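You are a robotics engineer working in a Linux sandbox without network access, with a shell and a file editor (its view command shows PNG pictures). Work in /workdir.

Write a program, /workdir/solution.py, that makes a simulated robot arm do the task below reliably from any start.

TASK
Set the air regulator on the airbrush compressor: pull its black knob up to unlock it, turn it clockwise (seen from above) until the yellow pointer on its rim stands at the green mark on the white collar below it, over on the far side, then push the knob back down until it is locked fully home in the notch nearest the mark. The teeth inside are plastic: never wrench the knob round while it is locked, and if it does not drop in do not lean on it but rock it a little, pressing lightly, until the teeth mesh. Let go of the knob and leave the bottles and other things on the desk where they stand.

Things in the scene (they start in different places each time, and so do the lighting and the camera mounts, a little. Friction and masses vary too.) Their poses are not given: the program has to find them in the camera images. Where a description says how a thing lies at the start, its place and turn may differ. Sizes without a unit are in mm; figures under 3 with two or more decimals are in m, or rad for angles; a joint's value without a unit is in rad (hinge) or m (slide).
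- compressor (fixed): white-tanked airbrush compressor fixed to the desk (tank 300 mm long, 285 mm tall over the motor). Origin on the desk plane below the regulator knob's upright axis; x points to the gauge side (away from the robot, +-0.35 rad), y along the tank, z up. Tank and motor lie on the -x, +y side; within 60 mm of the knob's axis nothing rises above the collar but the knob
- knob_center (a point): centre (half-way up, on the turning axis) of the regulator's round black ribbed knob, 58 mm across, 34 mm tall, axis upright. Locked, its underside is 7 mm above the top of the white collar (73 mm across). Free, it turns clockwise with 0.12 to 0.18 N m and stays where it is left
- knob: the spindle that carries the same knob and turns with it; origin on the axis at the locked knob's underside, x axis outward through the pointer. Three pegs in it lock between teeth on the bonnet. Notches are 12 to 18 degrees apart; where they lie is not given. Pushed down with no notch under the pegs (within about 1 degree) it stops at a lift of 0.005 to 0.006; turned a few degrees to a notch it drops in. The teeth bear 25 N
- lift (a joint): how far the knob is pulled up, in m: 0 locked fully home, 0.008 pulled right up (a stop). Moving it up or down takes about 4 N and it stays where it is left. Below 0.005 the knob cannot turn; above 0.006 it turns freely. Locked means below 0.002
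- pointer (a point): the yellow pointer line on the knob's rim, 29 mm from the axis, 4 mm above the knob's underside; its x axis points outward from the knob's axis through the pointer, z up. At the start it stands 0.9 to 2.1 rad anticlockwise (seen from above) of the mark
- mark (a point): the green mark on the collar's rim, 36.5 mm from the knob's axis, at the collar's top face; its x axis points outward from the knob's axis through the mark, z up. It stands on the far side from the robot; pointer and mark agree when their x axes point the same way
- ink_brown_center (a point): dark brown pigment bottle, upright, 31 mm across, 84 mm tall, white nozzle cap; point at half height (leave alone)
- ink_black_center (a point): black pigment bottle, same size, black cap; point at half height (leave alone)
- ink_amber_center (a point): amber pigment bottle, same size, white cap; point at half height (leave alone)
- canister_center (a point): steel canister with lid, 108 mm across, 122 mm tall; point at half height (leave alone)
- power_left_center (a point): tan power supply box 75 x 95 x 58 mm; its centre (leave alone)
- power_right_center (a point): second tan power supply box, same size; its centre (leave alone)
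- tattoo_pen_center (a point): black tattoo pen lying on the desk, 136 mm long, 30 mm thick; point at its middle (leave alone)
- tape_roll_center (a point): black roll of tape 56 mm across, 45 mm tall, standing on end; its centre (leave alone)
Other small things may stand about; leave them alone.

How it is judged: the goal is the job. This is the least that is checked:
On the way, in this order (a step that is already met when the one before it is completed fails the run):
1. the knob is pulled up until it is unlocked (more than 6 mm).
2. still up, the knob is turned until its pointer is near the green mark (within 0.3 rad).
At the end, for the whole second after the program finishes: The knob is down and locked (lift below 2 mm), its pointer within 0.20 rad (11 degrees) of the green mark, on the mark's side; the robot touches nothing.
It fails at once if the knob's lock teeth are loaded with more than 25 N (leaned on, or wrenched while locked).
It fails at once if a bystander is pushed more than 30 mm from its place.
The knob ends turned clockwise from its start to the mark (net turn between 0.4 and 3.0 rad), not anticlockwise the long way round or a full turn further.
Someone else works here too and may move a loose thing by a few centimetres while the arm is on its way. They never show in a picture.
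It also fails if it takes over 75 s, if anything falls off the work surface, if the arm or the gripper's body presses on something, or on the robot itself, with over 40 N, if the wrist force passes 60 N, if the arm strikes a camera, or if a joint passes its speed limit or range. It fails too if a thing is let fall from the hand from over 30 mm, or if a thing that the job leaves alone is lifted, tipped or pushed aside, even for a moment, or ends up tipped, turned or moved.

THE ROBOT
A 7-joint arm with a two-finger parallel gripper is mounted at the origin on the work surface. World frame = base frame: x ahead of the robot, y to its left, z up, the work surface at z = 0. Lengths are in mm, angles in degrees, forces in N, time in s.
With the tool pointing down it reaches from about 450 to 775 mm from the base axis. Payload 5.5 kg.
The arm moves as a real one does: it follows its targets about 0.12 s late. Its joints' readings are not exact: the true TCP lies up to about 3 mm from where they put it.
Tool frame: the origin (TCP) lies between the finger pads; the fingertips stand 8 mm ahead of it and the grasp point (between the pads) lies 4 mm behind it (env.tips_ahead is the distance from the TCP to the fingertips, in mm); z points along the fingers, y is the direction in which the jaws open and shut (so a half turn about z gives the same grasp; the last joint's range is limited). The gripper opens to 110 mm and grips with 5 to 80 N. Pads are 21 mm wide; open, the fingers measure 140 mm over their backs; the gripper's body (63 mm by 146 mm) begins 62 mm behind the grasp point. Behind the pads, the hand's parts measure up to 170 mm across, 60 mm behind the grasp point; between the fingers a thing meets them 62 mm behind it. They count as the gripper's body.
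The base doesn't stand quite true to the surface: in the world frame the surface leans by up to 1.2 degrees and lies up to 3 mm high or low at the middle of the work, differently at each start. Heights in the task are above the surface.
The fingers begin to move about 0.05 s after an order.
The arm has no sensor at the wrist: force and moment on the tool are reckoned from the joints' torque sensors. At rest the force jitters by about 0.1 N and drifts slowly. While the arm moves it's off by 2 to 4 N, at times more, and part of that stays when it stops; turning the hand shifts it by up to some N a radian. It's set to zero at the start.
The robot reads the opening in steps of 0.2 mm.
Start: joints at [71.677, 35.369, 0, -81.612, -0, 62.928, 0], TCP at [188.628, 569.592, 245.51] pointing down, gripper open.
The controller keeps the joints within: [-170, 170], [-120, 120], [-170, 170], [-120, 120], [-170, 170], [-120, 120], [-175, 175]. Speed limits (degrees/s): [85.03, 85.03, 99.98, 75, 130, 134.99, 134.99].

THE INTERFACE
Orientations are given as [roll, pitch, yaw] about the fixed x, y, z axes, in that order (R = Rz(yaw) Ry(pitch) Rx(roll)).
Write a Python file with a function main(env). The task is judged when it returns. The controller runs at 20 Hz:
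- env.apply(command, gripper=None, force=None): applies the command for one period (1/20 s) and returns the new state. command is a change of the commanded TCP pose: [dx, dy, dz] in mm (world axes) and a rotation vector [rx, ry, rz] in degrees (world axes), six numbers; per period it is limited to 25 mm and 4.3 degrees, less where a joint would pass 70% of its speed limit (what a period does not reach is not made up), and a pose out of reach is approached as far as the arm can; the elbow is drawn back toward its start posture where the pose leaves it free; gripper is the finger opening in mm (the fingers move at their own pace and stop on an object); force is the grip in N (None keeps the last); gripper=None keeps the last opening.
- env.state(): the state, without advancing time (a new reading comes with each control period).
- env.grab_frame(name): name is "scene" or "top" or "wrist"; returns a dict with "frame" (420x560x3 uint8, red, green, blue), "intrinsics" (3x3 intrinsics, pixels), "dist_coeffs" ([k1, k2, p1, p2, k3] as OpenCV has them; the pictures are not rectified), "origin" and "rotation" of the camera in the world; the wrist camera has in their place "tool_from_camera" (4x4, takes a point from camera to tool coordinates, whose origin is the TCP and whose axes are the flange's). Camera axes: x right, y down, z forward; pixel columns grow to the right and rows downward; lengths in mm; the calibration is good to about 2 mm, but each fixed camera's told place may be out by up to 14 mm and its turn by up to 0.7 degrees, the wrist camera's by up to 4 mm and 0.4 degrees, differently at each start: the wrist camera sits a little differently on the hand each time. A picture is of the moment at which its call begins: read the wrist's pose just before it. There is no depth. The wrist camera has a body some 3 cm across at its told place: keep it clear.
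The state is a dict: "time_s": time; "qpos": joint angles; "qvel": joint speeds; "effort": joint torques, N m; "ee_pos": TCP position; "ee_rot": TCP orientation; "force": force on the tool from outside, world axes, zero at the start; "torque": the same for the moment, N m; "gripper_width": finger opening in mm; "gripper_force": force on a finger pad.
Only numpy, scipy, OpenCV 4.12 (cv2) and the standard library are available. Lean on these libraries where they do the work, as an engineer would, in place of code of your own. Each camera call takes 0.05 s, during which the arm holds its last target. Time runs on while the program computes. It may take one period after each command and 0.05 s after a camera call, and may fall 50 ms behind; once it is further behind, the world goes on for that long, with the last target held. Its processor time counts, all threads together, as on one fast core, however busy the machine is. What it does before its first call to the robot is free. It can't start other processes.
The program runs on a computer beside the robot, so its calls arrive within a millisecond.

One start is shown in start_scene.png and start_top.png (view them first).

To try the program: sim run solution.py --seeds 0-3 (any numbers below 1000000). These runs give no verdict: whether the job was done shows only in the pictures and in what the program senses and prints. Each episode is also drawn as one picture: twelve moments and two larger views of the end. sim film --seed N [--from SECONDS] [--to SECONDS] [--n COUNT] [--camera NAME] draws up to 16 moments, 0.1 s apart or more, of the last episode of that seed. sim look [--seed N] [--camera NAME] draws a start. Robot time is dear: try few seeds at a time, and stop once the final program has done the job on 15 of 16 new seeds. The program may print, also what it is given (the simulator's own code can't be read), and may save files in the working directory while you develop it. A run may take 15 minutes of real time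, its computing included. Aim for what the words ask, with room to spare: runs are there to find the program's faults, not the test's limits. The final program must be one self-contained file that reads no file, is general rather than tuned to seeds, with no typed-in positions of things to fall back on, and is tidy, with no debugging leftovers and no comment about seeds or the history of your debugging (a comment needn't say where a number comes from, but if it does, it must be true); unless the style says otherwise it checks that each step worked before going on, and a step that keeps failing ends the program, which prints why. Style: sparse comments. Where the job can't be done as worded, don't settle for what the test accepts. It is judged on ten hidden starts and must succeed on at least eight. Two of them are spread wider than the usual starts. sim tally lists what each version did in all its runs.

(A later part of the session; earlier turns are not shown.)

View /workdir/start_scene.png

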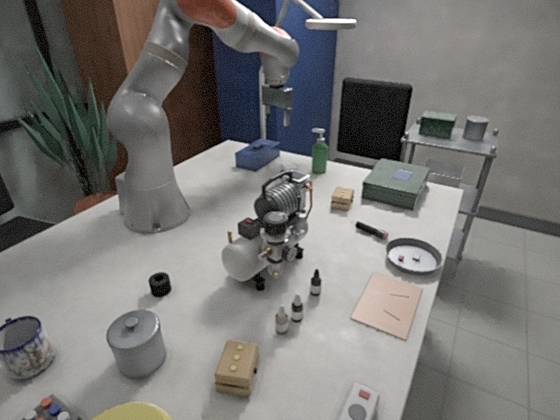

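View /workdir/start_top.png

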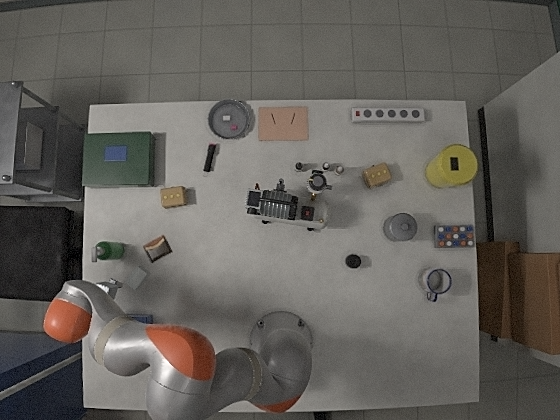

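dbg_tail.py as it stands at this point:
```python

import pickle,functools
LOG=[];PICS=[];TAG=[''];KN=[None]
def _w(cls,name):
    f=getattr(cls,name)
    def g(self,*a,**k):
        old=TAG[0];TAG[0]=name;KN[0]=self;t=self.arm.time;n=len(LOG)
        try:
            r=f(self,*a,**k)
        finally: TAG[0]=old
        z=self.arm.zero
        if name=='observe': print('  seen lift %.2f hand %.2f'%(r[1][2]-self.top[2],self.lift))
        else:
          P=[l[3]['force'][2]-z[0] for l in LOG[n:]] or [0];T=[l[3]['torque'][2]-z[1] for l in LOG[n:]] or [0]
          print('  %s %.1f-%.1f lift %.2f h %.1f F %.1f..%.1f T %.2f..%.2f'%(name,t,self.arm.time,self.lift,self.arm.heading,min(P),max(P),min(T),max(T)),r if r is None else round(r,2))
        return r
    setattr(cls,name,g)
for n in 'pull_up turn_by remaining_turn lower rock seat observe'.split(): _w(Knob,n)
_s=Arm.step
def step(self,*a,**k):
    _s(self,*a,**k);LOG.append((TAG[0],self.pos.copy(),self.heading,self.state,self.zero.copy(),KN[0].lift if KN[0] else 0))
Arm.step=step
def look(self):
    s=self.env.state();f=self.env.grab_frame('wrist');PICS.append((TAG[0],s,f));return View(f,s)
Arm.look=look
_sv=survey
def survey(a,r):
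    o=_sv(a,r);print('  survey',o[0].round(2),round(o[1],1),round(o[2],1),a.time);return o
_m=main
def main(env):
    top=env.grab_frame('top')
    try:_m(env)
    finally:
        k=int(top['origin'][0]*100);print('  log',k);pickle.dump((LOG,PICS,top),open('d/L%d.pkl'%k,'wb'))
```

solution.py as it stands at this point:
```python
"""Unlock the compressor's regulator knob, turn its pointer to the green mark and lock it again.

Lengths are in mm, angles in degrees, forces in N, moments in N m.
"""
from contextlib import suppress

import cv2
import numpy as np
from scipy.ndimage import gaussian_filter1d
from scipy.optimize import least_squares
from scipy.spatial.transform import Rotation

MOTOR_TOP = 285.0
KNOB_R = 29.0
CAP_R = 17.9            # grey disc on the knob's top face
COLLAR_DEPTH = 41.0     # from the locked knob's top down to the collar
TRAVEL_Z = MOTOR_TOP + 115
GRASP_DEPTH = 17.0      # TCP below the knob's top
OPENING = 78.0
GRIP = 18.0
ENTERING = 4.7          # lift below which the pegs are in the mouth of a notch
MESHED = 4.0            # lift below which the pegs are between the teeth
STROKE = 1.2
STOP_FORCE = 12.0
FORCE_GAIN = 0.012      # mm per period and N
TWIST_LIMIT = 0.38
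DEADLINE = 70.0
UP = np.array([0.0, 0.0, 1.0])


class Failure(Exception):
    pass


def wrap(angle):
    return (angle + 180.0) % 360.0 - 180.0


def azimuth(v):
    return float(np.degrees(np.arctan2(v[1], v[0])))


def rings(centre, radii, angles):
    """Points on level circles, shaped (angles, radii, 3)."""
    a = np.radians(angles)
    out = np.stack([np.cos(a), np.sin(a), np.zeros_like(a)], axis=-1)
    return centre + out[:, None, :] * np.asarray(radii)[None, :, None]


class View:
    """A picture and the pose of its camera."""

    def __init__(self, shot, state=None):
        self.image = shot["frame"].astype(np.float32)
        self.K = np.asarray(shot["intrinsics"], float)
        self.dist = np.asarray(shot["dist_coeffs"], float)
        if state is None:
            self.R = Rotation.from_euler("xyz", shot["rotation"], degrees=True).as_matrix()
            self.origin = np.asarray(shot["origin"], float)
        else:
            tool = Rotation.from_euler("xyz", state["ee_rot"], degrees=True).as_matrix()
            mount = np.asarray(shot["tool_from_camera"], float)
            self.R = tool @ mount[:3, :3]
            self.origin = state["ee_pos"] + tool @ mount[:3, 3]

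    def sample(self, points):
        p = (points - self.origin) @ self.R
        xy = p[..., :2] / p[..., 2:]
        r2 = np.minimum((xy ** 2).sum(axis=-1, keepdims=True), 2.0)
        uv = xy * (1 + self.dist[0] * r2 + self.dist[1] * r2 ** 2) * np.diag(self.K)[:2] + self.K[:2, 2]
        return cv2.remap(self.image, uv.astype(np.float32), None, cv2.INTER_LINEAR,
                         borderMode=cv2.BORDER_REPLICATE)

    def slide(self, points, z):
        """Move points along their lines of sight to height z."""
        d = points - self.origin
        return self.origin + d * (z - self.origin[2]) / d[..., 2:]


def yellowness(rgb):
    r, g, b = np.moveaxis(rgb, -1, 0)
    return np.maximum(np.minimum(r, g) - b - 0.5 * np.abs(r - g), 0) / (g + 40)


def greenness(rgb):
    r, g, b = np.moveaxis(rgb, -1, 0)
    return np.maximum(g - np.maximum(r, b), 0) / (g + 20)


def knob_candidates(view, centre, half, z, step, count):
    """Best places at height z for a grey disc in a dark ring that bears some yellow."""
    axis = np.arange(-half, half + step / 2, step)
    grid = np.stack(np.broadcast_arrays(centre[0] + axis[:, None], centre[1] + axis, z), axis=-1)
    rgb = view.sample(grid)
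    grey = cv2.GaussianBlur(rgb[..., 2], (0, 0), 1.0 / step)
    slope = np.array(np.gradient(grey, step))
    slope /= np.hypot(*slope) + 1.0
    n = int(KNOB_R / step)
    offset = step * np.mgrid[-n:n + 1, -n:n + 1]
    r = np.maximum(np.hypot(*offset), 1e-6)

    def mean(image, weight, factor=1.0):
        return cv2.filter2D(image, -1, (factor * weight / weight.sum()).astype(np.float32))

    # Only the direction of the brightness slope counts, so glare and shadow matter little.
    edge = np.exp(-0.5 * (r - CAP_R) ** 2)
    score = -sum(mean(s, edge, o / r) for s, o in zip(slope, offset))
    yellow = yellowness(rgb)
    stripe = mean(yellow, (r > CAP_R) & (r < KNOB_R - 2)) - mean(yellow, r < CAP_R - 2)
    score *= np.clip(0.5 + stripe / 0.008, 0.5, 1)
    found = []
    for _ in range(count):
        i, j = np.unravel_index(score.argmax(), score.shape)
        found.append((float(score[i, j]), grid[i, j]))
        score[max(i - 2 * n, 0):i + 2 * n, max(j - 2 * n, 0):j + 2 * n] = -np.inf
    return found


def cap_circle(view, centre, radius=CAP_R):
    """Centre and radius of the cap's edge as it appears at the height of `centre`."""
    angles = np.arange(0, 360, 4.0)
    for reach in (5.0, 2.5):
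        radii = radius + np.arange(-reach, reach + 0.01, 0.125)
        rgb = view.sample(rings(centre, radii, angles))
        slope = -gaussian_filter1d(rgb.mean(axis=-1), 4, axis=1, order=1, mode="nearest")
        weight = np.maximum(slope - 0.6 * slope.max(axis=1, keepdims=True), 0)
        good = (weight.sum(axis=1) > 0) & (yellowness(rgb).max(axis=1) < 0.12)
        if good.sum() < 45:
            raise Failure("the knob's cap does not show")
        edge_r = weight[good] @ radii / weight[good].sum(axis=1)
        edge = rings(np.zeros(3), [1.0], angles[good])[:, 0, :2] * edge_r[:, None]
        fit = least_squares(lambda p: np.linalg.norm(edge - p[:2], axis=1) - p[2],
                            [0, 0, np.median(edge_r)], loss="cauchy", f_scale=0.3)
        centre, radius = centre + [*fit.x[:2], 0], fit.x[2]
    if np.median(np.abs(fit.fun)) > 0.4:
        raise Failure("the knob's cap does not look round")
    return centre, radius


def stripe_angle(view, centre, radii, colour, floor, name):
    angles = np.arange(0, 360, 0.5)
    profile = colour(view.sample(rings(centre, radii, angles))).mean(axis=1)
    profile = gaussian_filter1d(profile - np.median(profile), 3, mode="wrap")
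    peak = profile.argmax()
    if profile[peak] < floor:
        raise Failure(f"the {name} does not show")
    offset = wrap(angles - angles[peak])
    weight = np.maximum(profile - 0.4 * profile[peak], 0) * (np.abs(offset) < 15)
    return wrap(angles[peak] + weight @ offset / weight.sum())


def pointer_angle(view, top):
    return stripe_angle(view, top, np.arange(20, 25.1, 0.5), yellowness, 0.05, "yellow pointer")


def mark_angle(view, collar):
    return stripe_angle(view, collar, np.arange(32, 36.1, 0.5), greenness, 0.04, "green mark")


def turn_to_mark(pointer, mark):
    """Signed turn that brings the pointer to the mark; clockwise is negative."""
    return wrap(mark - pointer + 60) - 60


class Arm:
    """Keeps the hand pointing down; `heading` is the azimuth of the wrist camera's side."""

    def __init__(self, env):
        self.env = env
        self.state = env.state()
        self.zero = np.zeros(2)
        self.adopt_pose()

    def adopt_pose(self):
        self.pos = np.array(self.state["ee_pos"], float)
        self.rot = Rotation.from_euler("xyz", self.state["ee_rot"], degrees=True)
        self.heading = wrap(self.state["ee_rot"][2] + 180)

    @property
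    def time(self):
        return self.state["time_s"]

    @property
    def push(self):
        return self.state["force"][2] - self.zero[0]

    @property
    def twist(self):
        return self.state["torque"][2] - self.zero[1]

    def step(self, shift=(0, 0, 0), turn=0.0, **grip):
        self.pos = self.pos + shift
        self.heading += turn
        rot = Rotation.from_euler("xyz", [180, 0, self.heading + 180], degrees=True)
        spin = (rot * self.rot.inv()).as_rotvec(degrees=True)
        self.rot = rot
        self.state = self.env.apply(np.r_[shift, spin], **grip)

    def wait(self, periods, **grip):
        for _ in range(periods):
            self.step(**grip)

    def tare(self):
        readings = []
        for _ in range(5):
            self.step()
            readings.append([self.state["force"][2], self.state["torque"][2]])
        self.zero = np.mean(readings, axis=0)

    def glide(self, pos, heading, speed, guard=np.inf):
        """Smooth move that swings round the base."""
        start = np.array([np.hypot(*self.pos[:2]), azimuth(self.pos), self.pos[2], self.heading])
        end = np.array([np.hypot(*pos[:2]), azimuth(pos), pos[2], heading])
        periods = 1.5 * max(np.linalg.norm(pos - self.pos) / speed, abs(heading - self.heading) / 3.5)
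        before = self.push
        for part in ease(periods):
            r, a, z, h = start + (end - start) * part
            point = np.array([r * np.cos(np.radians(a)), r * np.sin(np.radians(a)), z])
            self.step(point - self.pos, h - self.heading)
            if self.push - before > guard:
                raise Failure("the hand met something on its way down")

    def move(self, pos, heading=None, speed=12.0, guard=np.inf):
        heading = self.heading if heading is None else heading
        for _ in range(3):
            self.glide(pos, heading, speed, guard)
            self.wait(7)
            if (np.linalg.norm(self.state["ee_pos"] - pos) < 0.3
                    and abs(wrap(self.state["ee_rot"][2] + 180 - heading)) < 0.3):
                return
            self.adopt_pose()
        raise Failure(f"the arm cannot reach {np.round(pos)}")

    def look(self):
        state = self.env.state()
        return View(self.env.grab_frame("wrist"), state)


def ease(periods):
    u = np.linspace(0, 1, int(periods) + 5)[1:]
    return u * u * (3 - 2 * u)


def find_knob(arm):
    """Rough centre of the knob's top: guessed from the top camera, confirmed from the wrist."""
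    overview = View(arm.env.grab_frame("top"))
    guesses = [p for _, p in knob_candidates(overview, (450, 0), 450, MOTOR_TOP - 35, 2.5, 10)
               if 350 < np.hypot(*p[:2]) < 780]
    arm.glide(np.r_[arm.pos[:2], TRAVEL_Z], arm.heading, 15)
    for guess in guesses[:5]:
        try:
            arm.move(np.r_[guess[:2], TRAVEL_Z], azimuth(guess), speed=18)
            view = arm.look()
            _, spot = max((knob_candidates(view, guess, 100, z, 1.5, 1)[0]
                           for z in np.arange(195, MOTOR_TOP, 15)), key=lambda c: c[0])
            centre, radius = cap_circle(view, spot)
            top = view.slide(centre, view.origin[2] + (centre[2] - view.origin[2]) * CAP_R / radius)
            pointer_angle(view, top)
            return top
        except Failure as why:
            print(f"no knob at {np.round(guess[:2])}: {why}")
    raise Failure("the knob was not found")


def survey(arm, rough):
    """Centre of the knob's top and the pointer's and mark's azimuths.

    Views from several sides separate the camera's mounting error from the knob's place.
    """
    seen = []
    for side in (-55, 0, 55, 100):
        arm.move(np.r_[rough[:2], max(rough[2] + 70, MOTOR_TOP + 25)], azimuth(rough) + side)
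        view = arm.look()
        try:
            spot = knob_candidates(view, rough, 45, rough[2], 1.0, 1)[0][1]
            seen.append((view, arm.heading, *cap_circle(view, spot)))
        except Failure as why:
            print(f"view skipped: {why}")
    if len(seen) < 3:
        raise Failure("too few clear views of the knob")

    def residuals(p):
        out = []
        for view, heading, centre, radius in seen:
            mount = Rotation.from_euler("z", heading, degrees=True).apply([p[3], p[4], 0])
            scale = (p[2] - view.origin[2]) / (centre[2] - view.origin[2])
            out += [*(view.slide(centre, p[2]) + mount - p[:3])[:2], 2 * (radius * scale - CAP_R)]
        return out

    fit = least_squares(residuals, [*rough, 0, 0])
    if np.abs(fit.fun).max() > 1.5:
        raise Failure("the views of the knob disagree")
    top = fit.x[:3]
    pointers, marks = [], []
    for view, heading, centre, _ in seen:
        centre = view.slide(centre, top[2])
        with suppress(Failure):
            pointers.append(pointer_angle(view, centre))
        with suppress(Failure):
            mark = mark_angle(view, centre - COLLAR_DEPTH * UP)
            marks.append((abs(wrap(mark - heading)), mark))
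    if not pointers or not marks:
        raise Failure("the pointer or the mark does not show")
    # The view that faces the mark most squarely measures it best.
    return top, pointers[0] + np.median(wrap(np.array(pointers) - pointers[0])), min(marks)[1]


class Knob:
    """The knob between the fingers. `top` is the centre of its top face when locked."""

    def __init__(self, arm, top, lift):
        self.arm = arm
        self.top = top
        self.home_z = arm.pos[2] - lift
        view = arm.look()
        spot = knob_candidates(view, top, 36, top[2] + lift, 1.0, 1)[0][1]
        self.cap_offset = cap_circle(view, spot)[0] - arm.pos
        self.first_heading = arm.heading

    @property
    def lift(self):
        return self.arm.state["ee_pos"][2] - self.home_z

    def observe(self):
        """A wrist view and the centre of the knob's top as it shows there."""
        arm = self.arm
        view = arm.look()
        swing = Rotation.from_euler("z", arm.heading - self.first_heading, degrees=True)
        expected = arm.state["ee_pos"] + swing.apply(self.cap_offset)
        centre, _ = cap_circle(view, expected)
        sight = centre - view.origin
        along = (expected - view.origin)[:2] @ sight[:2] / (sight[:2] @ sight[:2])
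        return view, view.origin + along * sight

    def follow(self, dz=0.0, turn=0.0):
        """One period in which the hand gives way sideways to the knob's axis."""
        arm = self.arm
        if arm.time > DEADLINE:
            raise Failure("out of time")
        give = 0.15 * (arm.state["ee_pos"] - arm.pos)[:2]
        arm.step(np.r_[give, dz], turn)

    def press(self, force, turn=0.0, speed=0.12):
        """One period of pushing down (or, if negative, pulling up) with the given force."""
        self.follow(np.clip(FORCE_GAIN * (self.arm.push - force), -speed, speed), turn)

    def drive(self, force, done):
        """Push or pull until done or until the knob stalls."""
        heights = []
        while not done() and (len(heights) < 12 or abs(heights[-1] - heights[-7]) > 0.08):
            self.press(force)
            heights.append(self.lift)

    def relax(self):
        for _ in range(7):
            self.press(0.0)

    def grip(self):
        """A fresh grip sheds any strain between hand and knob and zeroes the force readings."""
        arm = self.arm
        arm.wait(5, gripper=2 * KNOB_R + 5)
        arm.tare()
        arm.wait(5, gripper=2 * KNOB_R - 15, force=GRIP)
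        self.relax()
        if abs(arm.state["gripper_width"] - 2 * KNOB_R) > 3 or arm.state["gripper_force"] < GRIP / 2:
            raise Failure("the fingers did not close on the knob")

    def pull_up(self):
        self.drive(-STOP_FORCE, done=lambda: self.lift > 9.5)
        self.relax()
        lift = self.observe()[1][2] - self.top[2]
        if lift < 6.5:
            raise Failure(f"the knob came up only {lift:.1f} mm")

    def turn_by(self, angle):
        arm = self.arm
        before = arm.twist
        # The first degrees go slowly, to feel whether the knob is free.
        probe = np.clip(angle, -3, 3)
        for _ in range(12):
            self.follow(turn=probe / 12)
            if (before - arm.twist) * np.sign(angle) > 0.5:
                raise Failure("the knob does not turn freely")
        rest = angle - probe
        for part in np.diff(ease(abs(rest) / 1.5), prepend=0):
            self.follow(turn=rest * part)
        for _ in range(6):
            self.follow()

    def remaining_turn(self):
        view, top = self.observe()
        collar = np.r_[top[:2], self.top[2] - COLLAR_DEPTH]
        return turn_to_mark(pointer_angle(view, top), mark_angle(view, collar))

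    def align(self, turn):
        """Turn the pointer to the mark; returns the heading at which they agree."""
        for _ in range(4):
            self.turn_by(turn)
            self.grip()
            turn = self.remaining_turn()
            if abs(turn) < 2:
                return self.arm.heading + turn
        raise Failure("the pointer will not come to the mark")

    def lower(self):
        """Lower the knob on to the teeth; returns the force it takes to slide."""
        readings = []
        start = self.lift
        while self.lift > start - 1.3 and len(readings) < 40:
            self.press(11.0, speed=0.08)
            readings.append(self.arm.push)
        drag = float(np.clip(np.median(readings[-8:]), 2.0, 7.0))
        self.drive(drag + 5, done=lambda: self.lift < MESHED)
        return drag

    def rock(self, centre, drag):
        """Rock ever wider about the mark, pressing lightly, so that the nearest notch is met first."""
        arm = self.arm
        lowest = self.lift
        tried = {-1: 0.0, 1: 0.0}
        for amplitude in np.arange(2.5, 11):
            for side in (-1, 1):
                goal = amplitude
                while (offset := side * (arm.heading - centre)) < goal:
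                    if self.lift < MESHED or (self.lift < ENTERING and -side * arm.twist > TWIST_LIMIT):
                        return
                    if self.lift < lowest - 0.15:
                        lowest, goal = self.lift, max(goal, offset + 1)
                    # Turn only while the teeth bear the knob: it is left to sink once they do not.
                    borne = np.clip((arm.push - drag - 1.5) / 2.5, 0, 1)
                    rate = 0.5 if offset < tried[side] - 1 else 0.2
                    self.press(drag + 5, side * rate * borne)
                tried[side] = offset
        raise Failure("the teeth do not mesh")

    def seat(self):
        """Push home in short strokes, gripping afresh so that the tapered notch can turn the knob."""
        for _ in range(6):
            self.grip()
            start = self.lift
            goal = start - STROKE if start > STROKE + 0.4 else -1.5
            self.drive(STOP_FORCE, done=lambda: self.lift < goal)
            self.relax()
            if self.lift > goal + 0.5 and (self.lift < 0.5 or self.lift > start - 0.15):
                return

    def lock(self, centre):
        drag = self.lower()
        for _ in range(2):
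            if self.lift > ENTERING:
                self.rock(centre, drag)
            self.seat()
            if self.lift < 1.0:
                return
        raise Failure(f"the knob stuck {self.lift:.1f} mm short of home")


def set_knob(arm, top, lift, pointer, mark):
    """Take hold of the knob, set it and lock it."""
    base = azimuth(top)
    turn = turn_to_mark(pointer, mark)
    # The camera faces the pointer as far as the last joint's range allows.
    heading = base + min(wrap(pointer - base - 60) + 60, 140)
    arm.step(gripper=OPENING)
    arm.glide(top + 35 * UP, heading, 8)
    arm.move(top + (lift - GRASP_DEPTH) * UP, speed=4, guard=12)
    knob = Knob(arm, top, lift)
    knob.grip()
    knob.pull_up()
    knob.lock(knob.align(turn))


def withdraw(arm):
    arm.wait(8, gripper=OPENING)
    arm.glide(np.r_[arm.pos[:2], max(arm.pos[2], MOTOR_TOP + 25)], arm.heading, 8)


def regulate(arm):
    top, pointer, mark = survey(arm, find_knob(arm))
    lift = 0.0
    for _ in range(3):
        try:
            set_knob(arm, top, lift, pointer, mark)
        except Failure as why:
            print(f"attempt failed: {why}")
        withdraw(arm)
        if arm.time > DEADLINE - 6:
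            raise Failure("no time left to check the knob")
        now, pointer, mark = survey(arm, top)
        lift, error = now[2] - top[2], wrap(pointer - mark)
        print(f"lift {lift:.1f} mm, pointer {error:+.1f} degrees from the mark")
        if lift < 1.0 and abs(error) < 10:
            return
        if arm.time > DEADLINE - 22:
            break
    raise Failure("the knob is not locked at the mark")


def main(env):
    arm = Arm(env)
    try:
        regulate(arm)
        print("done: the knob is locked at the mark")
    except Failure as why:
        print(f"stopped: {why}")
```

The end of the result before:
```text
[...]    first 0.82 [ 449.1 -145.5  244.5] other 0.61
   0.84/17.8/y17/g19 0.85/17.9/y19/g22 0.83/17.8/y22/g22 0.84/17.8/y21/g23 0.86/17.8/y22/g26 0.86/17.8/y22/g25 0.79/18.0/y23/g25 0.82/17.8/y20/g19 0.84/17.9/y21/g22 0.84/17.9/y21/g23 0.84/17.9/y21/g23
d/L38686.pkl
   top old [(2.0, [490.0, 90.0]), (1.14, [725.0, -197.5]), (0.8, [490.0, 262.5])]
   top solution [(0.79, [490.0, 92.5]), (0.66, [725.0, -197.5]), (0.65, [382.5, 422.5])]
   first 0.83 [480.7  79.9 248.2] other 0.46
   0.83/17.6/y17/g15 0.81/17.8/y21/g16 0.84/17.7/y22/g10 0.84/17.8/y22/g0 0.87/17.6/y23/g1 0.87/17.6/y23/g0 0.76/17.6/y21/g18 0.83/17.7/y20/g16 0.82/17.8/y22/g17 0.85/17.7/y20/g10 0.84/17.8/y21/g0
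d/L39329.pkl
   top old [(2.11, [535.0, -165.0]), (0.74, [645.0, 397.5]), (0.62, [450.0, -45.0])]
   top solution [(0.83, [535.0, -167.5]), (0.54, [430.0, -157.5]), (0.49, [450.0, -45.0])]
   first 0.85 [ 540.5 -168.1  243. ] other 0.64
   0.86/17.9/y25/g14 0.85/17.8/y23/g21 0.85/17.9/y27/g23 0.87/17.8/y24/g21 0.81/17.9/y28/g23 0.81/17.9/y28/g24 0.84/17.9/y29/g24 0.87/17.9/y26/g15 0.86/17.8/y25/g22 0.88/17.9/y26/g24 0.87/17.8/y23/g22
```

```bash
cd /workdir; cat > t2.py <<'E'
import pickle,cv2,numpy as np,solution as S
L,P,_=pickle.load(open('d/L34387.pkl','rb'))
ims=[]
for t,s,f in P[5:8]:
    v=S.View(f,s); z=249+(8 if t=='observe' else 0)
    print(S.knob_candidates(v,(578,-2),40,z,1.,2),s['ee_pos'])
    ims.append(cv2.resize(f['frame'][170:390,160:380],None,fx=2.5,fy=2.5))
cv2.imwrite('d/v.png',np.hstack(ims)[...,::-1])
E
python3 t2.py
```

View /workdir/d/v.png

```text
[(0.6217180490493774, array([575.,  -3., 249.])), (-inf, array([538., -42., 249.]))] [578.26425497  -1.89800306 231.94839038]
[(0.6255890130996704, array([575.,  -3., 257.])), (-inf, array([538., -42., 257.]))] [578.10713267  -1.86119126 239.9571829 ]
[(0.853630542755127, array([576.,  -2., 257.])), (-inf, array([538., -42., 257.]))] [578.14963256  -1.85031639 239.91509093]
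```

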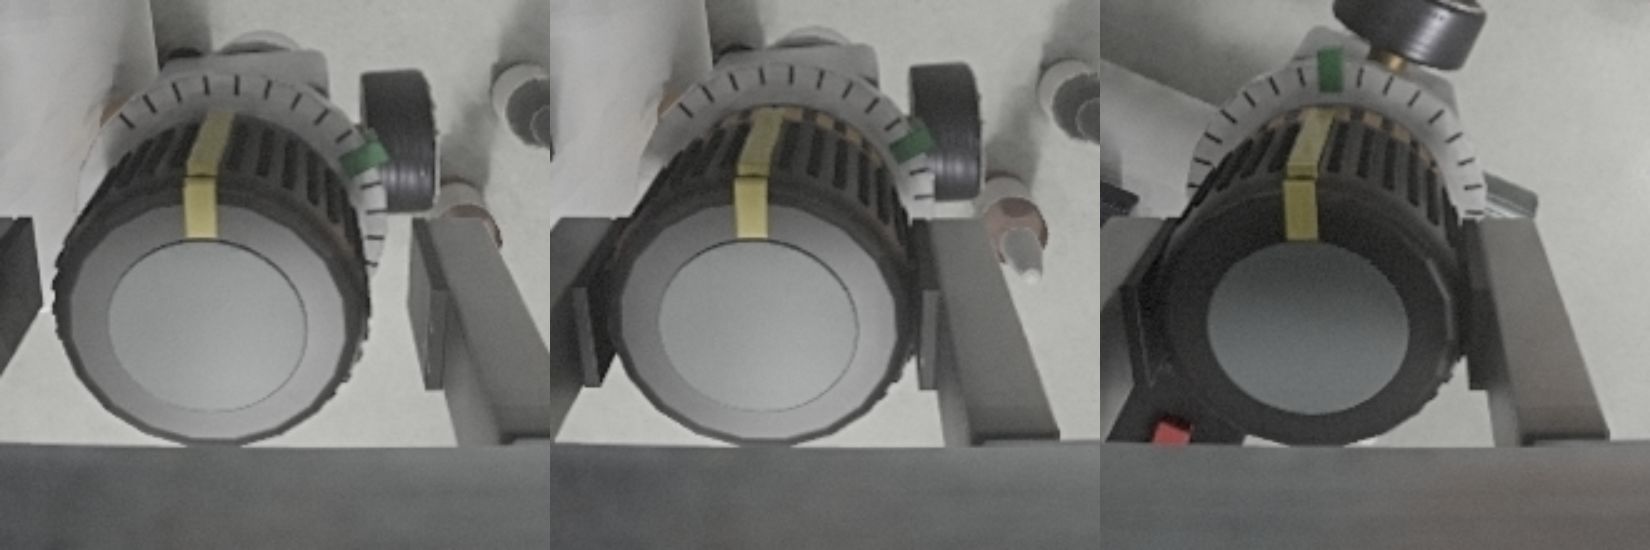

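```bash
cd /workdir; python3 - <<'E'
s=open('solution.py').read()
def rep(a,b):
    global s
    assert s.count(a)==1,a
    s=s.replace(a,b)
def between(a,b,new):
    global s
    i=s.index(a);j=s.index(b,i);s=s[:i]+new+s[j:]
rep("for reach in (5.0, 2.5):","for reach in (3.0, 2.0):")
rep("    if np.median(np.abs(fit.fun)) > 0.4:","    if (np.abs(fit.fun) < 0.35).sum() < 50:")
rep("from contextlib import suppress\n","from collections import namedtuple\nfrom contextlib import suppress\n")
rep('''UP = np.array([0.0, 0.0, 1.0])
''','''UP = np.array([0.0, 0.0, 1.0])

# Centre of the knob's top, azimuths of pointer and mark, and the wrist camera's mounting error.
Survey = namedtuple("Survey", "top pointer mark mount")
''')
rep('''def rings(''','''def swung(v, angle):
    return Rotation.from_euler("z", angle, degrees=True).apply(v)


def rings(''')
between('def find_knob','    def residuals','''def spot_knob(view, guess):
    """Rough centre of the knob's top from one wrist view; the cap's size gives its distance."""
    score, spot = max((knob_candidates(view, guess, 180, z, 1.5, 1)[0]
                       for z in np.arange(210, MOTOR_TOP, 15)), key=lambda c: c[0])
    if score < 0.6:
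        raise Failure("nothing looks like the knob")
    centre, radius = cap_circle(view, spot)
    top = view.slide(centre, view.origin[2] + (centre[2] - view.origin[2]) * CAP_R / radius)
    pointer_angle(view, top)
    mark_angle(view, top - COLLAR_DEPTH * UP)
    return top


def find_knob(arm):
    """Guess the knob's place from the top camera, then confirm and survey it from the wrist."""
    overview = View(arm.env.grab_frame("top"))
    guesses = [p for _, p in knob_candidates(overview, (450, 0), 450, MOTOR_TOP - 35, 2.5, 12)
               if 350 < np.hypot(*p[:2]) < 780]
    for guess in guesses[:4]:
        for side in (0, -45):
            try:
                arm.glide(np.r_[arm.pos[:2], TRAVEL_Z], arm.heading, 15)
                arm.move(np.r_[guess[:2], TRAVEL_Z], azimuth(guess) + side, speed=18)
                return survey(arm, spot_knob(arm.look(), guess))
            except Failure as why:
                print(f"no knob near {np.round(guess[:2])}: {why}")
            if arm.time > DEADLINE - 30:
                raise Failure("the knob was not found in time")
    raise Failure("the knob was not found")


def survey(arm, rough):
    """Measure the knob from several sides, which separates its place from the camera's mounting error."""
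    seen = []
    for side in (-55, 0, 55, 100, 28, -28, -85):
        arm.move(np.r_[rough[:2], max(rough[2] + 70, MOTOR_TOP + 25)], azimuth(rough) + side)
        view = arm.look()
        try:
            spot = knob_candidates(view, rough, 45, rough[2], 1.0, 1)[0][1]
            seen.append((view, arm.heading, *cap_circle(view, spot)))
        except Failure as why:
            print(f"view skipped: {why}")
        if len(seen) == 4:
            break
    if len(seen) < 3:
        raise Failure("too few clear views of the knob")

''')
rep('''Rotation.from_euler("z", heading, degrees=True).apply([p[3], p[4], 0])''','swung([p[3], p[4], 0], heading)')
rep('''    # The view that faces the mark most squarely measures it best.
    return top, pointers[0] + np.median(wrap(np.array(pointers) - pointers[0])), min(marks)[1]
''','''    pointer = pointers[0] + np.median(wrap(np.array(pointers) - pointers[0]))
    # The view that faces the mark most squarely measures it best.
    return Survey(top, pointer, min(marks)[1], np.r_[fit.x[3:], 0])
''')
between('class Knob:','    def follow','''class Knob:
    """The knob between the fingers. `locked` is the survey taken while it was fully home."""

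    def __init__(self, arm, locked):
        self.arm = arm
        self.locked = locked

    @property
    def lift(self):
        return self.arm.state["ee_pos"][2] + GRASP_DEPTH - self.locked.top[2]

''')
between('        lift = self.observe()','    def turn_by','''        if not 7.0 < self.lift < 9.3:
            raise Failure(f"the knob's upper stop was not met: the hand rose {self.lift:.1f} mm")

''')
between('    def remaining_turn','    def align','''    def remaining_turn(self):
        view = self.arm.look()
        top = self.locked.top + self.lift * UP - swung(self.locked.mount, self.arm.heading)
        with suppress(Failure):  # glare can hide the cap's edge
            top = cap_circle(view, top)[0]
        collar = np.r_[top[:2], self.locked.top[2] - COLLAR_DEPTH]
        return turn_to_mark(pointer_angle(view, top), mark_angle(view, collar))

''')
between('def set_knob','def withdraw','''def set_knob(arm, locked, now):
    """Take hold of the knob, set it and lock it."""
    base = azimuth(now.top)
    # The camera faces the pointer as far as the last joint's range allows.
    heading = base + min(wrap(now.pointer - base - 60) + 60, 140)
    arm.step(gripper=OPENING)
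    arm.glide(now.top + 35 * UP, heading, 8)
    arm.move(now.top - GRASP_DEPTH * UP, speed=4, guard=12)
    knob = Knob(arm, locked)
    knob.grip()
    knob.pull_up()
    knob.lock(knob.align(turn_to_mark(now.pointer, now.mark)))


''')
rep('''    top, pointer, mark = survey(arm, find_knob(arm))
    lift = 0.0
''','''    locked = now = find_knob(arm)
''')
rep("set_knob(arm, top, lift, pointer, mark)","set_knob(arm, locked, now)")
rep('''        now, pointer, mark = survey(arm, top)
        lift, error = now[2] - top[2], wrap(pointer - mark)
''','''        now = survey(arm, locked.top)
        lift, error = now.top[2] - locked.top[2], wrap(now.pointer - now.mark)
''')
rep("if arm.time > DEADLINE - 6:","if arm.time > DEADLINE - 8:")
rep('''        for _ in range(3):
            self.glide(''','''        for _ in range(3):
            if self.time > DEADLINE:
                raise Failure("out of time")
            self.glide(''')
open('solution.py','w').write(s)
E
sed -i "s/ seat observe/ seat/" dbg_tail.py
python3 t.py | grep -v " top "; cat solution.py
```

```text
d/L32394.pkl
   first 0.83 [465.5  76.2 238.9] other 0.58
   0.84/17.9/y25/g23 0.82/17.8/y25/g20 0.82/17.8/y26/g10 0.80/18.0/y26/g0 0.80/17.8/y25/g12 0.83/17.8/y25/g0 0.78/17.9/y29/g25 0.85/17.9/y27/g23 0.83/17.8/y24/g21 0.82/17.8/y24/g14 0.83/17.9/y26/g0
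d/L32824.pkl
   first 0.86 [465.  -40.9 241.1] other 0.62
   0.88/18.0/y18/g22 0.87/17.9/y18/g23 0.89/18.0/y19/g24 0.89/18.0/y20/g9 0.90/18.1/y23/g8 0.90/18.1/y23/g0 0.80/18.0/y22/g25 0.89/18.0/y19/g23 0.88/17.9/y18/g23 0.88/18.0/y20/g24 0.88/18.0/y19/g9
d/L32829.pkl
   first 0.84 [411.7 149.6 246.7] other 0.47
   0.84/17.8/y25/g24 0.85/17.8/y24/g24 0.84/17.8/y25/g12 0.81/17.8/y25/g0 0.85/17.7/y28/g11 0.85/17.7/y28/g0 0.84/17.6/y28/g27 0.83/17.8/y26/g24 0.85/17.8/y26/g25 0.85/17.8/y23/g9 0.82/17.8/y22/g0
d/L33011.pkl
   first 0.84 [479.   74.7 248.1] other 0.47
   0.86/18.0/y22/g25 0.84/17.8/y21/g23 0.87/17.9/y24/g22 0.87/17.9/y23/g0 0.86/18.0/y26/g23 0.86/18.0/y26/g27 0.76/17.6/y24/g26 0.88/18.0/y23/g24 0.82/17.8/y23/g24 0.87/17.9/y23/g23 0.88/18.0/y22/g2
d/L33993.pkl
   first 0.83 [640.8 -49.8 244.4] other 0.45
   0.83/17.9/y23/g17 0.82/17.9/y24/g19 0.82/17.8/y23/g17 0.78/17.7/y22/g2 0.79/17.8/y25/g16 0.80/17.8/y25/g8 0.80/17.9/y27/g22 0.82/17.9/y24/g17 0.82/17.9/y24/g19 0.81/17.8/y23/g17 0.78/17.7/y20/g2
d/L34249.pkl
   first 0.86 [ 536.5 -107.6  242.2] other 0.43
   0.86/17.8/y19/g22 0.85/17.9/y21/g22 0.84/17.7/y22/g21 0.86/17.8/y22/g0 0.87/17.7/y23/g7 0.87/17.7/y23/g0 0.83/17.8/y23/g26 0.86/17.9/y21/g22 0.86/17.9/y22/g23 0.85/17.7/y20/g21 0.85/17.8/y22/g0
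d/L34387.pkl
   first 0.86 [577.   -2.1 250. ] other 0.54
   0.85/17.9/y24/g17 0.84/17.9/y23/g18 0.82/17.8/y23/g14 0.78/17.7/y22/g13 0.62/17.2/y21/g15 0.62/17.2/y21/g15 0.85/17.8/y25/g19 0.86/17.9/y24/g17 0.85/17.9/y23/g19 0.82/17.8/y22/g15 0.76/17.7/y21/g14
d/L34907.pkl
   first 0.84 [479.6  26.8 245.4] other 0.36
   0.85/17.8/y19/g16 0.85/17.8/y20/g21 0.81/17.8/y19/g20 0.85/17.8/y19/g17 0.85/17.8/y21/g15 0.86/17.8/y21/g19 0.78/17.8/y23/g24 0.85/17.8/y18/g17 0.85/17.9/y20/g21 0.83/17.9/y19/g20 0.84/17.8/y17/g17
d/L35327.pkl
   first 0.84 [509.1  86.7 243.8] other 0.48
   0.85/18.0/y16/g16 0.82/17.9/y15/g20 0.79/17.8/y16/g16 0.73/17.6/y17/g0
d/L35769.pkl
   first 0.86 [ 559.4 -113.   247.5] other 0.62
   0.85/17.8/y21/g20 0.86/17.8/y22/g25 0.86/17.8/y24/g22 0.85/17.7/y22/g20 0.87/17.8/y25/g21 0.86/17.8/y25/g23 0.83/17.8/y27/g26 0.85/17.8/y23/g22 0.85/17.9/y24/g24 0.87/17.8/y22/g22 0.85/17.7/y22/g20
d/L36024.pkl
   first 0.82 [ 449.1 -145.5  244.5] other 0.61
   0.84/17.8/y17/g19 0.85/17.9/y19/g22 0.83/17.8/y22/g22 0.84/17.8/y21/g23 0.86/17.8/y22/g26 0.86/17.9/y22/g25 0.79/18.0/y23/g25 0.82/17.8/y20/g19 0.84/17.9/y21/g22 0.84/17.9/y21/g23 0.84/17.9/y21/g23
d/L38686.pkl
   first 0.83 [480.6  79.9 248.2] other 0.46
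   0.83/17.7/y17/g15 0.81/17.8/y21/g16 0.84/17.7/y22/g10 0.84/17.8/y22/g0 0.87/17.6/y23/g1 0.87/17.6/y23/g0 0.76/17.6/y21/g18 0.83/17.7/y20/g16 0.82/17.8/y22/g17 0.85/17.7/y20/g10 0.84/17.8/y21/g0
d/L39329.pkl
   first 0.85 [ 540.5 -168.1  243. ] other 0.64
   0.86/17.9/y25/g14 0.85/17.8/y23/g21 0.85/17.9/y27/g23 0.87/17.8/y24/g21 0.81/17.9/y28/g23 0.81/17.9/y28/g24 0.84/17.9/y29/g24 0.87/17.9/y26/g15 0.86/17.8/y25/g22 0.88/17.9/y26/g24 0.87/17.8/y23/g22
"""Unlock the compressor's regulator knob, turn its pointer to the green mark and lock it again.

Lengths are in mm, angles in degrees, forces in N, moments in N m.
"""
from collections import namedtuple
from contextlib import suppress

import cv2
import numpy as np
from scipy.ndimage import gaussian_filter1d
from scipy.optimize import least_squares
from scipy.spatial.transform import Rotation

MOTOR_TOP = 285.0
KNOB_R = 29.0
CAP_R = 17.9            # grey disc on the knob's top face
COLLAR_DEPTH = 41.0     # from the locked knob's top down to the collar
TRAVEL_Z = MOTOR_TOP + 115
GRASP_DEPTH = 17.0      # TCP below the knob's top
OPENING = 78.0
GRIP = 18.0
ENTERING = 4.7          # lift below which the pegs are in the mouth of a notch
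MESHED = 4.0            # lift below which the pegs are between the teeth
STROKE = 1.2
STOP_FORCE = 12.0
FORCE_GAIN = 0.012      # mm per period and N
TWIST_LIMIT = 0.38
DEADLINE = 70.0
UP = np.array([0.0, 0.0, 1.0])

# Centre of the knob's top, azimuths of pointer and mark, and the wrist camera's mounting error.
Survey = namedtuple("Survey", "top pointer mark mount")


class Failure(Exception):
    pass


def wrap(angle):
    return (angle + 180.0) % 360.0 - 180.0


def azimuth(v):
    return float(np.degrees(np.arctan2(v[1], v[0])))


def swung(v, angle):
    return Rotation.from_euler("z", angle, degrees=True).apply(v)


def rings(centre, radii, angles):
    """Points on level circles, shaped (angles, radii, 3)."""
    a = np.radians(angles)
    out = np.stack([np.cos(a), np.sin(a), np.zeros_like(a)], axis=-1)
    return centre + out[:, None, :] * np.asarray(radii)[None, :, None]


class View:
    """A picture and the pose of its camera."""

    def __init__(self, shot, state=None):
        self.image = shot["frame"].astype(np.float32)
        self.K = np.asarray(shot["intrinsics"], float)
        self.dist = np.asarray(shot["dist_coeffs"], float)
        if state is None:
            self.R = Rotation.from_euler("xyz", shot["rotation"], degrees=True).as_matrix()
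            self.origin = np.asarray(shot["origin"], float)
        else:
            tool = Rotation.from_euler("xyz", state["ee_rot"], degrees=True).as_matrix()
            mount = np.asarray(shot["tool_from_camera"], float)
            self.R = tool @ mount[:3, :3]
            self.origin = state["ee_pos"] + tool @ mount[:3, 3]

    def sample(self, points):
        p = (points - self.origin) @ self.R
        xy = p[..., :2] / p[..., 2:]
        r2 = np.minimum((xy ** 2).sum(axis=-1, keepdims=True), 2.0)
        uv = xy * (1 + self.dist[0] * r2 + self.dist[1] * r2 ** 2) * np.diag(self.K)[:2] + self.K[:2, 2]
        return cv2.remap(self.image, uv.astype(np.float32), None, cv2.INTER_LINEAR,
                         borderMode=cv2.BORDER_REPLICATE)

    def slide(self, points, z):
        """Move points along their lines of sight to height z."""
        d = points - self.origin
        return self.origin + d * (z - self.origin[2]) / d[..., 2:]


def yellowness(rgb):
    r, g, b = np.moveaxis(rgb, -1, 0)
    return np.maximum(np.minimum(r, g) - b - 0.5 * np.abs(r - g), 0) / (g + 40)


def greenness(rgb):
    r, g, b = np.moveaxis(rgb, -1, 0)
    return np.maximum(g - np.maximum(r, b), 0) / (g + 20)


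def knob_candidates(view, centre, half, z, step, count):
    """Best places at height z for a grey disc in a dark ring that bears some yellow."""
    axis = np.arange(-half, half + step / 2, step)
    grid = np.stack(np.broadcast_arrays(centre[0] + axis[:, None], centre[1] + axis, z), axis=-1)
    rgb = view.sample(grid)
    grey = cv2.GaussianBlur(rgb[..., 2], (0, 0), 1.0 / step)
    slope = np.array(np.gradient(grey, step))
    slope /= np.hypot(*slope) + 1.0
    n = int(KNOB_R / step)
    offset = step * np.mgrid[-n:n + 1, -n:n + 1]
    r = np.maximum(np.hypot(*offset), 1e-6)

    def mean(image, weight, factor=1.0):
        return cv2.filter2D(image, -1, (factor * weight / weight.sum()).astype(np.float32))

    # Only the direction of the brightness slope counts, so glare and shadow matter little.
    edge = np.exp(-0.5 * (r - CAP_R) ** 2)
    score = -sum(mean(s, edge, o / r) for s, o in zip(slope, offset))
    yellow = yellowness(rgb)
    stripe = mean(yellow, (r > CAP_R) & (r < KNOB_R - 2)) - mean(yellow, r < CAP_R - 2)
    score *= np.clip(0.5 + stripe / 0.008, 0.5, 1)
    found = []
    for _ in range(count):
        i, j = np.unravel_index(score.argmax(), score.shape)
        found.append((float(score[i, j]), grid[i, j]))
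        score[max(i - 2 * n, 0):i + 2 * n, max(j - 2 * n, 0):j + 2 * n] = -np.inf
    return found


def cap_circle(view, centre, radius=CAP_R):
    """Centre and radius of the cap's edge as it appears at the height of `centre`."""
    angles = np.arange(0, 360, 4.0)
    for reach in (3.0, 2.0):
        radii = radius + np.arange(-reach, reach + 0.01, 0.125)
        rgb = view.sample(rings(centre, radii, angles))
        slope = -gaussian_filter1d(rgb.mean(axis=-1), 4, axis=1, order=1, mode="nearest")
        weight = np.maximum(slope - 0.6 * slope.max(axis=1, keepdims=True), 0)
        good = (weight.sum(axis=1) > 0) & (yellowness(rgb).max(axis=1) < 0.12)
        if good.sum() < 45:
            raise Failure("the knob's cap does not show")
        edge_r = weight[good] @ radii / weight[good].sum(axis=1)
        edge = rings(np.zeros(3), [1.0], angles[good])[:, 0, :2] * edge_r[:, None]
        fit = least_squares(lambda p: np.linalg.norm(edge - p[:2], axis=1) - p[2],
                            [0, 0, np.median(edge_r)], loss="cauchy", f_scale=0.3)
        centre, radius = centre + [*fit.x[:2], 0], fit.x[2]
    if (np.abs(fit.fun) < 0.35).sum() < 50:
        raise Failure("the knob's cap does not look round")
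    return centre, radius


def stripe_angle(view, centre, radii, colour, floor, name):
    angles = np.arange(0, 360, 0.5)
    profile = colour(view.sample(rings(centre, radii, angles))).mean(axis=1)
    profile = gaussian_filter1d(profile - np.median(profile), 3, mode="wrap")
    peak = profile.argmax()
    if profile[peak] < floor:
        raise Failure(f"the {name} does not show")
    offset = wrap(angles - angles[peak])
    weight = np.maximum(profile - 0.4 * profile[peak], 0) * (np.abs(offset) < 15)
    return wrap(angles[peak] + weight @ offset / weight.sum())


def pointer_angle(view, top):
    return stripe_angle(view, top, np.arange(20, 25.1, 0.5), yellowness, 0.05, "yellow pointer")


def mark_angle(view, collar):
    return stripe_angle(view, collar, np.arange(32, 36.1, 0.5), greenness, 0.04, "green mark")


def turn_to_mark(pointer, mark):
    """Signed turn that brings the pointer to the mark; clockwise is negative."""
    return wrap(mark - pointer + 60) - 60


class Arm:
    """Keeps the hand pointing down; `heading` is the azimuth of the wrist camera's side."""

    def __init__(self, env):
        self.env = env
        self.state = env.state()
        self.zero = np.zeros(2)
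        self.adopt_pose()

    def adopt_pose(self):
        self.pos = np.array(self.state["ee_pos"], float)
        self.rot = Rotation.from_euler("xyz", self.state["ee_rot"], degrees=True)
        self.heading = wrap(self.state["ee_rot"][2] + 180)

    @property
    def time(self):
        return self.state["time_s"]

    @property
    def push(self):
        return self.state["force"][2] - self.zero[0]

    @property
    def twist(self):
        return self.state["torque"][2] - self.zero[1]

    def step(self, shift=(0, 0, 0), turn=0.0, **grip):
        self.pos = self.pos + shift
        self.heading += turn
        rot = Rotation.from_euler("xyz", [180, 0, self.heading + 180], degrees=True)
        spin = (rot * self.rot.inv()).as_rotvec(degrees=True)
        self.rot = rot
        self.state = self.env.apply(np.r_[shift, spin], **grip)

    def wait(self, periods, **grip):
        for _ in range(periods):
            self.step(**grip)

    def tare(self):
        readings = []
        for _ in range(5):
            self.step()
            readings.append([self.state["force"][2], self.state["torque"][2]])
        self.zero = np.mean(readings, axis=0)

    def glide(self, pos, heading, speed, guard=np.inf):
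        """Smooth move that swings round the base."""
        start = np.array([np.hypot(*self.pos[:2]), azimuth(self.pos), self.pos[2], self.heading])
        end = np.array([np.hypot(*pos[:2]), azimuth(pos), pos[2], heading])
        periods = 1.5 * max(np.linalg.norm(pos - self.pos) / speed, abs(heading - self.heading) / 3.5)
        before = self.push
        for part in ease(periods):
            r, a, z, h = start + (end - start) * part
            point = np.array([r * np.cos(np.radians(a)), r * np.sin(np.radians(a)), z])
            self.step(point - self.pos, h - self.heading)
            if self.push - before > guard:
                raise Failure("the hand met something on its way down")

    def move(self, pos, heading=None, speed=12.0, guard=np.inf):
        heading = self.heading if heading is None else heading
        for _ in range(3):
            if self.time > DEADLINE:
                raise Failure("out of time")
            self.glide(pos, heading, speed, guard)
            self.wait(7)
            if (np.linalg.norm(self.state["ee_pos"] - pos) < 0.3
                    and abs(wrap(self.state["ee_rot"][2] + 180 - heading)) < 0.3):
                return
            self.adopt_pose()
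        raise Failure(f"the arm cannot reach {np.round(pos)}")

    def look(self):
        state = self.env.state()
        return View(self.env.grab_frame("wrist"), state)


def ease(periods):
    u = np.linspace(0, 1, int(periods) + 5)[1:]
    return u * u * (3 - 2 * u)


def spot_knob(view, guess):
    """Rough centre of the knob's top from one wrist view; the cap's size gives its distance."""
    score, spot = max((knob_candidates(view, guess, 180, z, 1.5, 1)[0]
                       for z in np.arange(210, MOTOR_TOP, 15)), key=lambda c: c[0])
    if score < 0.6:
        raise Failure("nothing looks like the knob")
    centre, radius = cap_circle(view, spot)
    top = view.slide(centre, view.origin[2] + (centre[2] - view.origin[2]) * CAP_R / radius)
    pointer_angle(view, top)
    mark_angle(view, top - COLLAR_DEPTH * UP)
    return top


def find_knob(arm):
    """Guess the knob's place from the top camera, then confirm and survey it from the wrist."""
    overview = View(arm.env.grab_frame("top"))
    guesses = [p for _, p in knob_candidates(overview, (450, 0), 450, MOTOR_TOP - 35, 2.5, 12)
               if 350 < np.hypot(*p[:2]) < 780]
    for guess in guesses[:4]:
        for side in (0, -45):
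            try:
                arm.glide(np.r_[arm.pos[:2], TRAVEL_Z], arm.heading, 15)
                arm.move(np.r_[guess[:2], TRAVEL_Z], azimuth(guess) + side, speed=18)
                return survey(arm, spot_knob(arm.look(), guess))
            except Failure as why:
                print(f"no knob near {np.round(guess[:2])}: {why}")
            if arm.time > DEADLINE - 30:
                raise Failure("the knob was not found in time")
    raise Failure("the knob was not found")


def survey(arm, rough):
    """Measure the knob from several sides, which separates its place from the camera's mounting error."""
    seen = []
    for side in (-55, 0, 55, 100, 28, -28, -85):
        arm.move(np.r_[rough[:2], max(rough[2] + 70, MOTOR_TOP + 25)], azimuth(rough) + side)
        view = arm.look()
        try:
            spot = knob_candidates(view, rough, 45, rough[2], 1.0, 1)[0][1]
            seen.append((view, arm.heading, *cap_circle(view, spot)))
        except Failure as why:
            print(f"view skipped: {why}")
        if len(seen) == 4:
            break
    if len(seen) < 3:
        raise Failure("too few clear views of the knob")

    def residuals(p):
        out = []
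        for view, heading, centre, radius in seen:
            mount = swung([p[3], p[4], 0], heading)
            scale = (p[2] - view.origin[2]) / (centre[2] - view.origin[2])
            out += [*(view.slide(centre, p[2]) + mount - p[:3])[:2], 2 * (radius * scale - CAP_R)]
        return out

    fit = least_squares(residuals, [*rough, 0, 0])
    if np.abs(fit.fun).max() > 1.5:
        raise Failure("the views of the knob disagree")
    top = fit.x[:3]
    pointers, marks = [], []
    for view, heading, centre, _ in seen:
        centre = view.slide(centre, top[2])
        with suppress(Failure):
            pointers.append(pointer_angle(view, centre))
        with suppress(Failure):
            mark = mark_angle(view, centre - COLLAR_DEPTH * UP)
            marks.append((abs(wrap(mark - heading)), mark))
    if not pointers or not marks:
        raise Failure("the pointer or the mark does not show")
    pointer = pointers[0] + np.median(wrap(np.array(pointers) - pointers[0]))
    # The view that faces the mark most squarely measures it best.
    return Survey(top, pointer, min(marks)[1], np.r_[fit.x[3:], 0])


class Knob:
    """The knob between the fingers. `locked` is the survey taken while it was fully home."""

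    def __init__(self, arm, locked):
        self.arm = arm
        self.locked = locked

    @property
    def lift(self):
        return self.arm.state["ee_pos"][2] + GRASP_DEPTH - self.locked.top[2]

    def follow(self, dz=0.0, turn=0.0):
        """One period in which the hand gives way sideways to the knob's axis."""
        arm = self.arm
        if arm.time > DEADLINE:
            raise Failure("out of time")
        give = 0.15 * (arm.state["ee_pos"] - arm.pos)[:2]
        arm.step(np.r_[give, dz], turn)

    def press(self, force, turn=0.0, speed=0.12):
        """One period of pushing down (or, if negative, pulling up) with the given force."""
        self.follow(np.clip(FORCE_GAIN * (self.arm.push - force), -speed, speed), turn)

    def drive(self, force, done):
        """Push or pull until done or until the knob stalls."""
        heights = []
        while not done() and (len(heights) < 12 or abs(heights[-1] - heights[-7]) > 0.08):
            self.press(force)
            heights.append(self.lift)

    def relax(self):
        for _ in range(7):
            self.press(0.0)

    def grip(self):
        """A fresh grip sheds any strain between hand and knob and zeroes the force readings."""
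        arm = self.arm
        arm.wait(5, gripper=2 * KNOB_R + 5)
        arm.tare()
        arm.wait(5, gripper=2 * KNOB_R - 15, force=GRIP)
        self.relax()
        if abs(arm.state["gripper_width"] - 2 * KNOB_R) > 3 or arm.state["gripper_force"] < GRIP / 2:
            raise Failure("the fingers did not close on the knob")

    def pull_up(self):
        self.drive(-STOP_FORCE, done=lambda: self.lift > 9.5)
        self.relax()
        if not 7.0 < self.lift < 9.3:
            raise Failure(f"the knob's upper stop was not met: the hand rose {self.lift:.1f} mm")

    def turn_by(self, angle):
        arm = self.arm
        before = arm.twist
        # The first degrees go slowly, to feel whether the knob is free.
        probe = np.clip(angle, -3, 3)
        for _ in range(12):
            self.follow(turn=probe / 12)
            if (before - arm.twist) * np.sign(angle) > 0.5:
                raise Failure("the knob does not turn freely")
        rest = angle - probe
        for part in np.diff(ease(abs(rest) / 1.5), prepend=0):
            self.follow(turn=rest * part)
        for _ in range(6):
            self.follow()

    def remaining_turn(self):
        view = self.arm.look()
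        top = self.locked.top + self.lift * UP - swung(self.locked.mount, self.arm.heading)
        with suppress(Failure):  # glare can hide the cap's edge
            top = cap_circle(view, top)[0]
        collar = np.r_[top[:2], self.locked.top[2] - COLLAR_DEPTH]
        return turn_to_mark(pointer_angle(view, top), mark_angle(view, collar))

    def align(self, turn):
        """Turn the pointer to the mark; returns the heading at which they agree."""
        for _ in range(4):
            self.turn_by(turn)
            self.grip()
            turn = self.remaining_turn()
            if abs(turn) < 2:
                return self.arm.heading + turn
        raise Failure("the pointer will not come to the mark")

    def lower(self):
        """Lower the knob on to the teeth; returns the force it takes to slide."""
        readings = []
        start = self.lift
        while self.lift > start - 1.3 and len(readings) < 40:
            self.press(11.0, speed=0.08)
            readings.append(self.arm.push)
        drag = float(np.clip(np.median(readings[-8:]), 2.0, 7.0))
        self.drive(drag + 5, done=lambda: self.lift < MESHED)
        return drag

    def rock(self, centre, drag):
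        """Rock ever wider about the mark, pressing lightly, so that the nearest notch is met first."""
        arm = self.arm
        lowest = self.lift
        tried = {-1: 0.0, 1: 0.0}
        for amplitude in np.arange(2.5, 11):
            for side in (-1, 1):
                goal = amplitude
                while (offset := side * (arm.heading - centre)) < goal:
                    if self.lift < MESHED or (self.lift < ENTERING and -side * arm.twist > TWIST_LIMIT):
                        return
                    if self.lift < lowest - 0.15:
                        lowest, goal = self.lift, max(goal, offset + 1)
                    # Turn only while the teeth bear the knob: it is left to sink once they do not.
                    borne = np.clip((arm.push - drag - 1.5) / 2.5, 0, 1)
                    rate = 0.5 if offset < tried[side] - 1 else 0.2
                    self.press(drag + 5, side * rate * borne)
                tried[side] = offset
        raise Failure("the teeth do not mesh")

    def seat(self):
        """Push home in short strokes, gripping afresh so that the tapered notch can turn the knob."""
        for _ in range(6):
            self.grip()
            start = self.lift
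            goal = start - STROKE if start > STROKE + 0.4 else -1.5
            self.drive(STOP_FORCE, done=lambda: self.lift < goal)
            self.relax()
            if self.lift > goal + 0.5 and (self.lift < 0.5 or self.lift > start - 0.15):
                return

    def lock(self, centre):
        drag = self.lower()
        for _ in range(2):
            if self.lift > ENTERING:
                self.rock(centre, drag)
            self.seat()
            if self.lift < 1.0:
                return
        raise Failure(f"the knob stuck {self.lift:.1f} mm short of home")


def set_knob(arm, locked, now):
    """Take hold of the knob, set it and lock it."""
    base = azimuth(now.top)
    # The camera faces the pointer as far as the last joint's range allows.
    heading = base + min(wrap(now.pointer - base - 60) + 60, 140)
    arm.step(gripper=OPENING)
    arm.glide(now.top + 35 * UP, heading, 8)
    arm.move(now.top - GRASP_DEPTH * UP, speed=4, guard=12)
    knob = Knob(arm, locked)
    knob.grip()
    knob.pull_up()
    knob.lock(knob.align(turn_to_mark(now.pointer, now.mark)))


def withdraw(arm):
    arm.wait(8, gripper=OPENING)
    arm.glide(np.r_[arm.pos[:2], max(arm.pos[2], MOTOR_TOP + 25)], arm.heading, 8)


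def regulate(arm):
    locked = now = find_knob(arm)
    for _ in range(3):
        try:
            set_knob(arm, locked, now)
        except Failure as why:
            print(f"attempt failed: {why}")
        withdraw(arm)
        if arm.time > DEADLINE - 8:
            raise Failure("no time left to check the knob")
        now = survey(arm, locked.top)
        lift, error = now.top[2] - locked.top[2], wrap(now.pointer - now.mark)
        print(f"lift {lift:.1f} mm, pointer {error:+.1f} degrees from the mark")
        if lift < 1.0 and abs(error) < 10:
            return
        if arm.time > DEADLINE - 22:
            break
    raise Failure("the knob is not locked at the mark")


def main(env):
    arm = Arm(env)
    try:
        regulate(arm)
        print("done: the knob is locked at the mark")
    except Failure as why:
        print(f"stopped: {why}")
```

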